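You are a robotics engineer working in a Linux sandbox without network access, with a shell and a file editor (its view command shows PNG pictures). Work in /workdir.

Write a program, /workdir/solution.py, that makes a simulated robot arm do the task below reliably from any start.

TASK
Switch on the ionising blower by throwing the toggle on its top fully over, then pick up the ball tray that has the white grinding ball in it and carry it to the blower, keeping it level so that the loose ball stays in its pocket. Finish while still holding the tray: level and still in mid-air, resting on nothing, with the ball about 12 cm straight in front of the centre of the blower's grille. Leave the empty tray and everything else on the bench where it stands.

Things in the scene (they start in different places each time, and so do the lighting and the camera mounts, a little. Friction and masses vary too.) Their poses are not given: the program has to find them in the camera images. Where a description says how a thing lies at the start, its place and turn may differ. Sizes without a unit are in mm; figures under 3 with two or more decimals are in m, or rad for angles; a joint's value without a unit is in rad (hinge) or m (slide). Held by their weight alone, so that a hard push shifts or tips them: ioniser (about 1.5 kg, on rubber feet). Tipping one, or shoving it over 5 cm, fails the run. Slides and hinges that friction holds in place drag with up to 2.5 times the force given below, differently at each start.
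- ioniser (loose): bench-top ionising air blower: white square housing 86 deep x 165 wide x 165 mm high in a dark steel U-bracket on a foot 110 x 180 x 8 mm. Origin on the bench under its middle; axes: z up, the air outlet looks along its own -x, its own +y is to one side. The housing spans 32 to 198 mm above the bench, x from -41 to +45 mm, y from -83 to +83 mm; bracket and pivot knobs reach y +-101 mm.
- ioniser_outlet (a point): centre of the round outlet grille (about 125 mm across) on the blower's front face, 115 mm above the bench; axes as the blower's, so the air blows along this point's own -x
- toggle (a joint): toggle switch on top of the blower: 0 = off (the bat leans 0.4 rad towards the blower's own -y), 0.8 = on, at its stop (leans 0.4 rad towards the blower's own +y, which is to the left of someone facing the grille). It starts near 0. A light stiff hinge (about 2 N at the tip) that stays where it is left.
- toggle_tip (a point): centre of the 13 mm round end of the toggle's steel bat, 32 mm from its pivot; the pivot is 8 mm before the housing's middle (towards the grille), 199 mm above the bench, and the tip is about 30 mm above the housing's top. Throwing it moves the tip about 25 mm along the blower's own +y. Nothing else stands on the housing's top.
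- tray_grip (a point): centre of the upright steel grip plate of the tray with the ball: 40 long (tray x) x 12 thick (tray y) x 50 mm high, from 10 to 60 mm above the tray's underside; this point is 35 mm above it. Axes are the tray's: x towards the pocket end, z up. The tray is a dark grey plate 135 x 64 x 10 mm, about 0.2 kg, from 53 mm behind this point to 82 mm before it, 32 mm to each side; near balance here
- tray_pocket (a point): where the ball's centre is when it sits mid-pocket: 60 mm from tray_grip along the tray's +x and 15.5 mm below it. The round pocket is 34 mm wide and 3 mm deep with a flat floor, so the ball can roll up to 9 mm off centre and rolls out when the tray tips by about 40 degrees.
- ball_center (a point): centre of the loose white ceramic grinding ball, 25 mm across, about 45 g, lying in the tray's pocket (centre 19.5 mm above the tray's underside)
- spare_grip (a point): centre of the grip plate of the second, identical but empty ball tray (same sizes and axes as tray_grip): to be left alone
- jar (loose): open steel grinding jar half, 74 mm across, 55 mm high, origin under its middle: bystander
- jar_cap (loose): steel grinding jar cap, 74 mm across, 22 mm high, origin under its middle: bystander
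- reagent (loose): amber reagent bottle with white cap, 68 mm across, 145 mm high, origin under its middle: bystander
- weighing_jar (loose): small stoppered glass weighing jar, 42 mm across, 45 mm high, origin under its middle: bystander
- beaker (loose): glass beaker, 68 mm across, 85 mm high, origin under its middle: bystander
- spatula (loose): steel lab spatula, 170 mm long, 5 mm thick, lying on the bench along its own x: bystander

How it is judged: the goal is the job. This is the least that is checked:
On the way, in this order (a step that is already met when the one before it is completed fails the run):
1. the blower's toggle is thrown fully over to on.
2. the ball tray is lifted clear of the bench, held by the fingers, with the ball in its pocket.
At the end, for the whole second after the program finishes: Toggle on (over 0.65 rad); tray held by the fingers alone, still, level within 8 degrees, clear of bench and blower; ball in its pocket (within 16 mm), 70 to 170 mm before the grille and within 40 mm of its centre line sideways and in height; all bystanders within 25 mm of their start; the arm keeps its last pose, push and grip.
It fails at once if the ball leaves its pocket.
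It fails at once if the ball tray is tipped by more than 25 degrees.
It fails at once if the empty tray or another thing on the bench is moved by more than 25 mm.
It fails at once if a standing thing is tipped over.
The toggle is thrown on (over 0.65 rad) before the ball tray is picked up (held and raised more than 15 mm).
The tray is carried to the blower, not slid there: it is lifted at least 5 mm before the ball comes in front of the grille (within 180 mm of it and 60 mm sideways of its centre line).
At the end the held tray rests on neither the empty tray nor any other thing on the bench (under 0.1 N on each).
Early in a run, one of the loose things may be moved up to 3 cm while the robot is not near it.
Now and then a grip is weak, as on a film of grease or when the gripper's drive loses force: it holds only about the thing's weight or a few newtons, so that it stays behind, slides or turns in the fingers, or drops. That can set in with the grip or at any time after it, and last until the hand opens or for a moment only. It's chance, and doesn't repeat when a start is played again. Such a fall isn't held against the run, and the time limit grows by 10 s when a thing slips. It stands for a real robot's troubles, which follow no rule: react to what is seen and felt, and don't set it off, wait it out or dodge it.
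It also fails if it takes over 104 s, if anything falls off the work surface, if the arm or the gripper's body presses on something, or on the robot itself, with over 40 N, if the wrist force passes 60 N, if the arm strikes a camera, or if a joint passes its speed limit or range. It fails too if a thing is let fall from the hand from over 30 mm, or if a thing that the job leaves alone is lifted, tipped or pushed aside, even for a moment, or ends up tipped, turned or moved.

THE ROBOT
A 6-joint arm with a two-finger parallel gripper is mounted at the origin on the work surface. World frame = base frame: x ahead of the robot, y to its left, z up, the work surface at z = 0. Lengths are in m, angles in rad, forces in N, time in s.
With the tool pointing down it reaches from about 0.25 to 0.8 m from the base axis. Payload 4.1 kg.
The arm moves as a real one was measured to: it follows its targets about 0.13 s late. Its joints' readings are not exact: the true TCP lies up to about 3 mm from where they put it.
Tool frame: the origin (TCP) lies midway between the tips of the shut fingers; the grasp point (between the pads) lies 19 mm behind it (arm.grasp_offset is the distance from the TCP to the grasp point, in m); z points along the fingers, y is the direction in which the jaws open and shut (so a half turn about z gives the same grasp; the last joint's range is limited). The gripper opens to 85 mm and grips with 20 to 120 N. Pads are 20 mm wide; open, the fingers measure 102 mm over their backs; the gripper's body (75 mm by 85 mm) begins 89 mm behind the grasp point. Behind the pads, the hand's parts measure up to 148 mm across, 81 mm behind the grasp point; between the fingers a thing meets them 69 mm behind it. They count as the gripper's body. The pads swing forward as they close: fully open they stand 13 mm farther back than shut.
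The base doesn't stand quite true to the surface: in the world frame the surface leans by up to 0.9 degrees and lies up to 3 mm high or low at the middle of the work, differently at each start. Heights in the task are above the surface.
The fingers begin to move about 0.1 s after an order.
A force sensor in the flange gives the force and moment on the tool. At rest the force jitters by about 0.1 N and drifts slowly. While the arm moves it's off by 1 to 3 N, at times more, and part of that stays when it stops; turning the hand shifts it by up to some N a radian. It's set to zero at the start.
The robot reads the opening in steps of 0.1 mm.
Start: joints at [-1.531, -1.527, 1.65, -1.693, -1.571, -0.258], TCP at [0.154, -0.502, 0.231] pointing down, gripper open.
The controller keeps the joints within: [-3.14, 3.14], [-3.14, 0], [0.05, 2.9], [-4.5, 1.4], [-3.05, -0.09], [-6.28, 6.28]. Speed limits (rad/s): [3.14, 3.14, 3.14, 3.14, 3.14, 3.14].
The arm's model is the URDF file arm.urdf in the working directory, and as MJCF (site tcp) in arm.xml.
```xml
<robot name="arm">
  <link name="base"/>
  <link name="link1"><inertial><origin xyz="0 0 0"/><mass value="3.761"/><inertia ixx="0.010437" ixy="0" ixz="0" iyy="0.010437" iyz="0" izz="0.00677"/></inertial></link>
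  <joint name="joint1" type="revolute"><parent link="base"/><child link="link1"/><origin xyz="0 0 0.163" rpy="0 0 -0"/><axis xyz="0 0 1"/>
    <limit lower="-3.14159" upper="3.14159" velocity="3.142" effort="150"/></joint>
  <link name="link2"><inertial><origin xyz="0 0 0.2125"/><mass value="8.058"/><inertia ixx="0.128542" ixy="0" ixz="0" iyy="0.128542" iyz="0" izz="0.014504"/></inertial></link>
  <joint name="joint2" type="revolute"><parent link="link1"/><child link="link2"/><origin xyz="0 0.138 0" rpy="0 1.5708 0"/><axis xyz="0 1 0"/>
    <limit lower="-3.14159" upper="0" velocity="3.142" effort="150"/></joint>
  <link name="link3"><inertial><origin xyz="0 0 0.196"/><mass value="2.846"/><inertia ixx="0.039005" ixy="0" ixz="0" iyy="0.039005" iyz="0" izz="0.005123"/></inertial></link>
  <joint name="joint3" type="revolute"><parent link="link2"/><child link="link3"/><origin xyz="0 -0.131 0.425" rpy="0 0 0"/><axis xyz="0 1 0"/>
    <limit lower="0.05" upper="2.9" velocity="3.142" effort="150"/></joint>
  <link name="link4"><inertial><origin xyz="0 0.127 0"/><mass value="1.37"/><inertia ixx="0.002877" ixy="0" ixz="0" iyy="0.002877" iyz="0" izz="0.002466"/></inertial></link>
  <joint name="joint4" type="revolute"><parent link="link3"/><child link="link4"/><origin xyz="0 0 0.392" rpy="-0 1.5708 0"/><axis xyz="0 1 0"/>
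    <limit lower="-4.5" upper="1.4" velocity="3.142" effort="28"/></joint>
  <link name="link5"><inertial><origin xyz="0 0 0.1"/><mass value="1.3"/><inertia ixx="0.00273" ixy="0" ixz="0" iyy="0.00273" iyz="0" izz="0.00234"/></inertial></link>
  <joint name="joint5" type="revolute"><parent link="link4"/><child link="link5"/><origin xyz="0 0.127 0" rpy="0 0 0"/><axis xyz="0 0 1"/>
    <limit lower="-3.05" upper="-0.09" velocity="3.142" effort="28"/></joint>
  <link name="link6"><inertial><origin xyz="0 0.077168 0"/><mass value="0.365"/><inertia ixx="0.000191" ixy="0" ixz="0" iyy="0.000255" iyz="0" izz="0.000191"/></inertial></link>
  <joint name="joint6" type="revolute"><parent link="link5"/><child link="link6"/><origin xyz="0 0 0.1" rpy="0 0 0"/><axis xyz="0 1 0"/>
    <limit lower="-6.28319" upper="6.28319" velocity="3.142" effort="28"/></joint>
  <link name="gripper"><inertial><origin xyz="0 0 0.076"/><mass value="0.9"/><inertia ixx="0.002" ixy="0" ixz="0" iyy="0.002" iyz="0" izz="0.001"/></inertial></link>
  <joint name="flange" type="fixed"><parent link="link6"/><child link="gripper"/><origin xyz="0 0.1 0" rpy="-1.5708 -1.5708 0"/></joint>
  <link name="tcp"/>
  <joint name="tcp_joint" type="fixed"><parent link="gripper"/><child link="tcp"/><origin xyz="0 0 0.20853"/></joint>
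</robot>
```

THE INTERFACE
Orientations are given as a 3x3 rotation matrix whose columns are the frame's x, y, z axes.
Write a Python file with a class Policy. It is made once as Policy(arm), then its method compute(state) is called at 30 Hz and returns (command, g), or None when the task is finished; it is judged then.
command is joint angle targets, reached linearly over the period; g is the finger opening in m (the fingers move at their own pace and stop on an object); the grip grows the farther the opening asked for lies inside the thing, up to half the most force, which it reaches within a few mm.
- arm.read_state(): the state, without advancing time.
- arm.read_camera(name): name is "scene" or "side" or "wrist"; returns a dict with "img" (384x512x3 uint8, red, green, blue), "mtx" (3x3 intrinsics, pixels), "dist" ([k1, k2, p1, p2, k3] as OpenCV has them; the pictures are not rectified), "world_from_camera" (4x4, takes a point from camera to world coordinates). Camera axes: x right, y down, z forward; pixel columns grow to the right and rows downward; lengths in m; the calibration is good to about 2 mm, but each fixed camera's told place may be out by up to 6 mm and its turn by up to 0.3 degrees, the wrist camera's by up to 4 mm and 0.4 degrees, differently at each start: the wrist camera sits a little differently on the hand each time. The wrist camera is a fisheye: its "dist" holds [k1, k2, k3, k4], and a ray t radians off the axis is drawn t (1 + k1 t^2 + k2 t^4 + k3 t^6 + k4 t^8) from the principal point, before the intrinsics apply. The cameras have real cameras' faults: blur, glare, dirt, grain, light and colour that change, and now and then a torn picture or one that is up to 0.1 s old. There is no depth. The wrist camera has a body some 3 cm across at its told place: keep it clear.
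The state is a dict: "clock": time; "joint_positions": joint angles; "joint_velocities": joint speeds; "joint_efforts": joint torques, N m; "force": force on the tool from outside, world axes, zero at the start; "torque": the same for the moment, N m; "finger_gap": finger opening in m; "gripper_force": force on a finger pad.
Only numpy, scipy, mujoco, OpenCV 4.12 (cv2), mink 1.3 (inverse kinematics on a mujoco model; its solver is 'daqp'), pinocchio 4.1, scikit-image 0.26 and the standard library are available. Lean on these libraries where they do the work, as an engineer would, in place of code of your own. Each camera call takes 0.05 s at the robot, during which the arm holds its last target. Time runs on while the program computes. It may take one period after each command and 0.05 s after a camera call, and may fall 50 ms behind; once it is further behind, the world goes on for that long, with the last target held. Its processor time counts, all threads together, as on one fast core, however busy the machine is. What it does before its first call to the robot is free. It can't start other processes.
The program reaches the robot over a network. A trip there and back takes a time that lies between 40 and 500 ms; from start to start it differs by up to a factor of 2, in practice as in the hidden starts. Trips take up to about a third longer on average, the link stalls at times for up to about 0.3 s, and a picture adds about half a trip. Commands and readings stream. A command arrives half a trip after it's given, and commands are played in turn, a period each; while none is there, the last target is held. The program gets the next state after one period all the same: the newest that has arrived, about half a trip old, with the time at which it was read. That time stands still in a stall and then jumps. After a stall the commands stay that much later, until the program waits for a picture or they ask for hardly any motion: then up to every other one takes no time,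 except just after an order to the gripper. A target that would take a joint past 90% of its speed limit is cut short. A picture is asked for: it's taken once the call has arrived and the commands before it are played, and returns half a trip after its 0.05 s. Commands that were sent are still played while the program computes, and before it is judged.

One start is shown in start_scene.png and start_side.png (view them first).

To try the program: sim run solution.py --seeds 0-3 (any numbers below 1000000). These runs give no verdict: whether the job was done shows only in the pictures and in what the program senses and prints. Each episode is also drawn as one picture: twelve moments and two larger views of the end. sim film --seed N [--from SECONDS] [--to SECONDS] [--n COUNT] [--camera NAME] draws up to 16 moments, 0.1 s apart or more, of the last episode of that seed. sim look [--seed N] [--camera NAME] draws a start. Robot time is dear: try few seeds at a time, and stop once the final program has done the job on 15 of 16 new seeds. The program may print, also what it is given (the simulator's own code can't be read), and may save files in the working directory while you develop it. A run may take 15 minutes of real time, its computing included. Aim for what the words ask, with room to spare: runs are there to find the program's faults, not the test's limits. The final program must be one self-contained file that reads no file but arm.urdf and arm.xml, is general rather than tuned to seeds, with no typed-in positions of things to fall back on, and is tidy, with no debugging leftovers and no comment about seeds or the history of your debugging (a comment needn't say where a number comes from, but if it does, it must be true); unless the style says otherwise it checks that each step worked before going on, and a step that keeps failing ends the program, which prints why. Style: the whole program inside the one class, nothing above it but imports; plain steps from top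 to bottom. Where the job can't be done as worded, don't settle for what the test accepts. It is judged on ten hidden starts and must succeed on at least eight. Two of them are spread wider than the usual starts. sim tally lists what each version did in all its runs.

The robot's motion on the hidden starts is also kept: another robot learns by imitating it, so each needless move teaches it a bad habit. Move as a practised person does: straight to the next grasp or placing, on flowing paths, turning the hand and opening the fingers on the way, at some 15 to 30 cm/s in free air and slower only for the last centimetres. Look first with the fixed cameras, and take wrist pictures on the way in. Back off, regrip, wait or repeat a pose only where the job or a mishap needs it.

View /workdir/start_scene.png

View /workdir/start_side.png

```bash
cd /workdir; ls -la; cat arm.xml; sim --help; nproc; python -V
```

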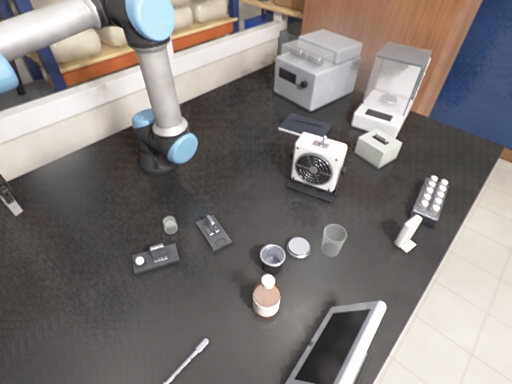

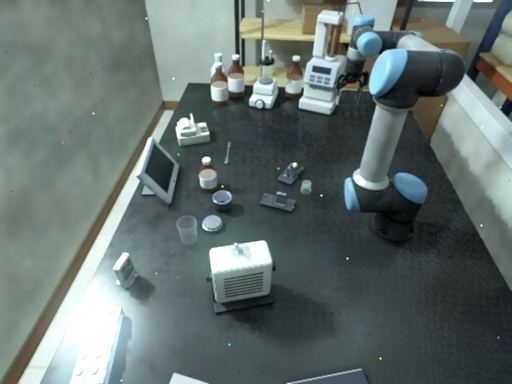

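```text
total 496
drwxr-xr-x  3 agent agent   4096 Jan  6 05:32 .
drwxr-xr-x 23 root  root    4096 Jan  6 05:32 ..
-rw-r--r--  1 agent agent   2854 Jan  1  1970 arm.urdf
-rw-r--r--  1 agent agent   1909 Jan  1  1970 arm.xml
drwxr-xr-x  2 agent agent   4096 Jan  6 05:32 pics
-rw-r--r--  1 agent agent 243646 Jan  1  1970 start_scene.png
-rw-r--r--  1 agent agent 238929 Jan  1  1970 start_side.png
<mujoco model="arm">
  <compiler angle="radian" eulerseq="XYZ"/>
  <worldbody>
    <body name="link1" pos="0 0 0.163" euler="0 0 -0">
      <joint name="joint1" axis="0 0 1" range="-3.14159 3.14159" armature="2.92"/>
      <inertial pos="0 0 0" mass="3.761" fullinertia="0.010437 0.010437 0.00677 0 0 0"/>
      <body name="link2" pos="0 0.138 0" euler="0 1.5708 0">
        <joint name="joint2" axis="0 1 0" range="-3.14159 0" armature="2.92"/>
        <inertial pos="0 0 0.2125" mass="8.058" fullinertia="0.128542 0.128542 0.014504 0 0 0"/>
        <body name="link3" pos="0 -0.131 0.425" euler="0 0 0">
          <joint name="joint3" axis="0 1 0" range="0.05 2.9" armature="2.59"/>
          <inertial pos="0 0 0.196" mass="2.846" fullinertia="0.039005 0.039005 0.005123 0 0 0"/>
          <body name="link4" pos="0 0 0.392" euler="-0 1.5708 0">
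            <joint name="joint4" axis="0 1 0" range="-4.5 1.4" armature="0.303"/>
            <inertial pos="0 0.127 0" mass="1.37" fullinertia="0.002877 0.002877 0.002466 0 0 0"/>
            <body name="link5" pos="0 0.127 0" euler="0 0 0">
              <joint name="joint5" axis="0 0 1" range="-3.05 -0.09" armature="0.298"/>
              <inertial pos="0 0 0.1" mass="1.3" fullinertia="0.00273 0.00273 0.00234 0 0 0"/>
              <body name="link6" pos="0 0 0.1" euler="0 0 0">
                <joint name="joint6" axis="0 1 0" range="-6.28319 6.28319" armature="0.292"/>
                <inertial pos="0 0.077168 0" mass="0.365" fullinertia="0.000191 0.000255 0.000191 0 0 0"/>
                <body name="gripper" pos="0 0.1 0" euler="-1.5708 -1.5708 0">
                  <inertial pos="0 0 0.076" mass="0.9" diaginertia="0.002 0.002 0.001"/>
                  <site name="tcp" pos="0 0 0.20853"/>
                </body>
              </body>
            </body>
          </body>
        </body>
      </body>
    </body>
  </worldbody>
</mujoco>usage: sim [-h] {run,look,film,tally} ...

positional arguments:
  {run,look,film,tally}

options:
  -h, --help            show this help message and exit
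4
Python 3.13.15
```

```bash
cd /workdir; sim run --help; sim look --help; sim film --help; sim tally --help; sim look --seed 1; sim look --seed 1 --camera wrist; ls pics
```

```text
usage: sim run [-h] [--seeds SEEDS] [--film] program

positional arguments:
  program

options:
  -h, --help     show this help message and exit
  --seeds SEEDS
  --film
usage: sim look [-h] [--seed SEED] [--camera CAMERA]

options:
  -h, --help       show this help message and exit
  --seed SEED
  --camera CAMERA
usage: sim film [-h] [--seed SEED] [--from START] [--to STOP] [--n N]
                [--camera CAMERA]

options:
  -h, --help       show this help message and exit
  --seed SEED
  --from START
  --to STOP
  --n N
  --camera CAMERA
usage: sim tally [-h] [program]

positional arguments:
  program

options:
  -h, --help  show this help message and exit
picture: /workdir/pics/look_1.png
picture: /workdir/pics/look_2.png
look_1.png
look_2.png
```

View /workdir/pics/look_1.png

View /workdir/pics/look_2.png

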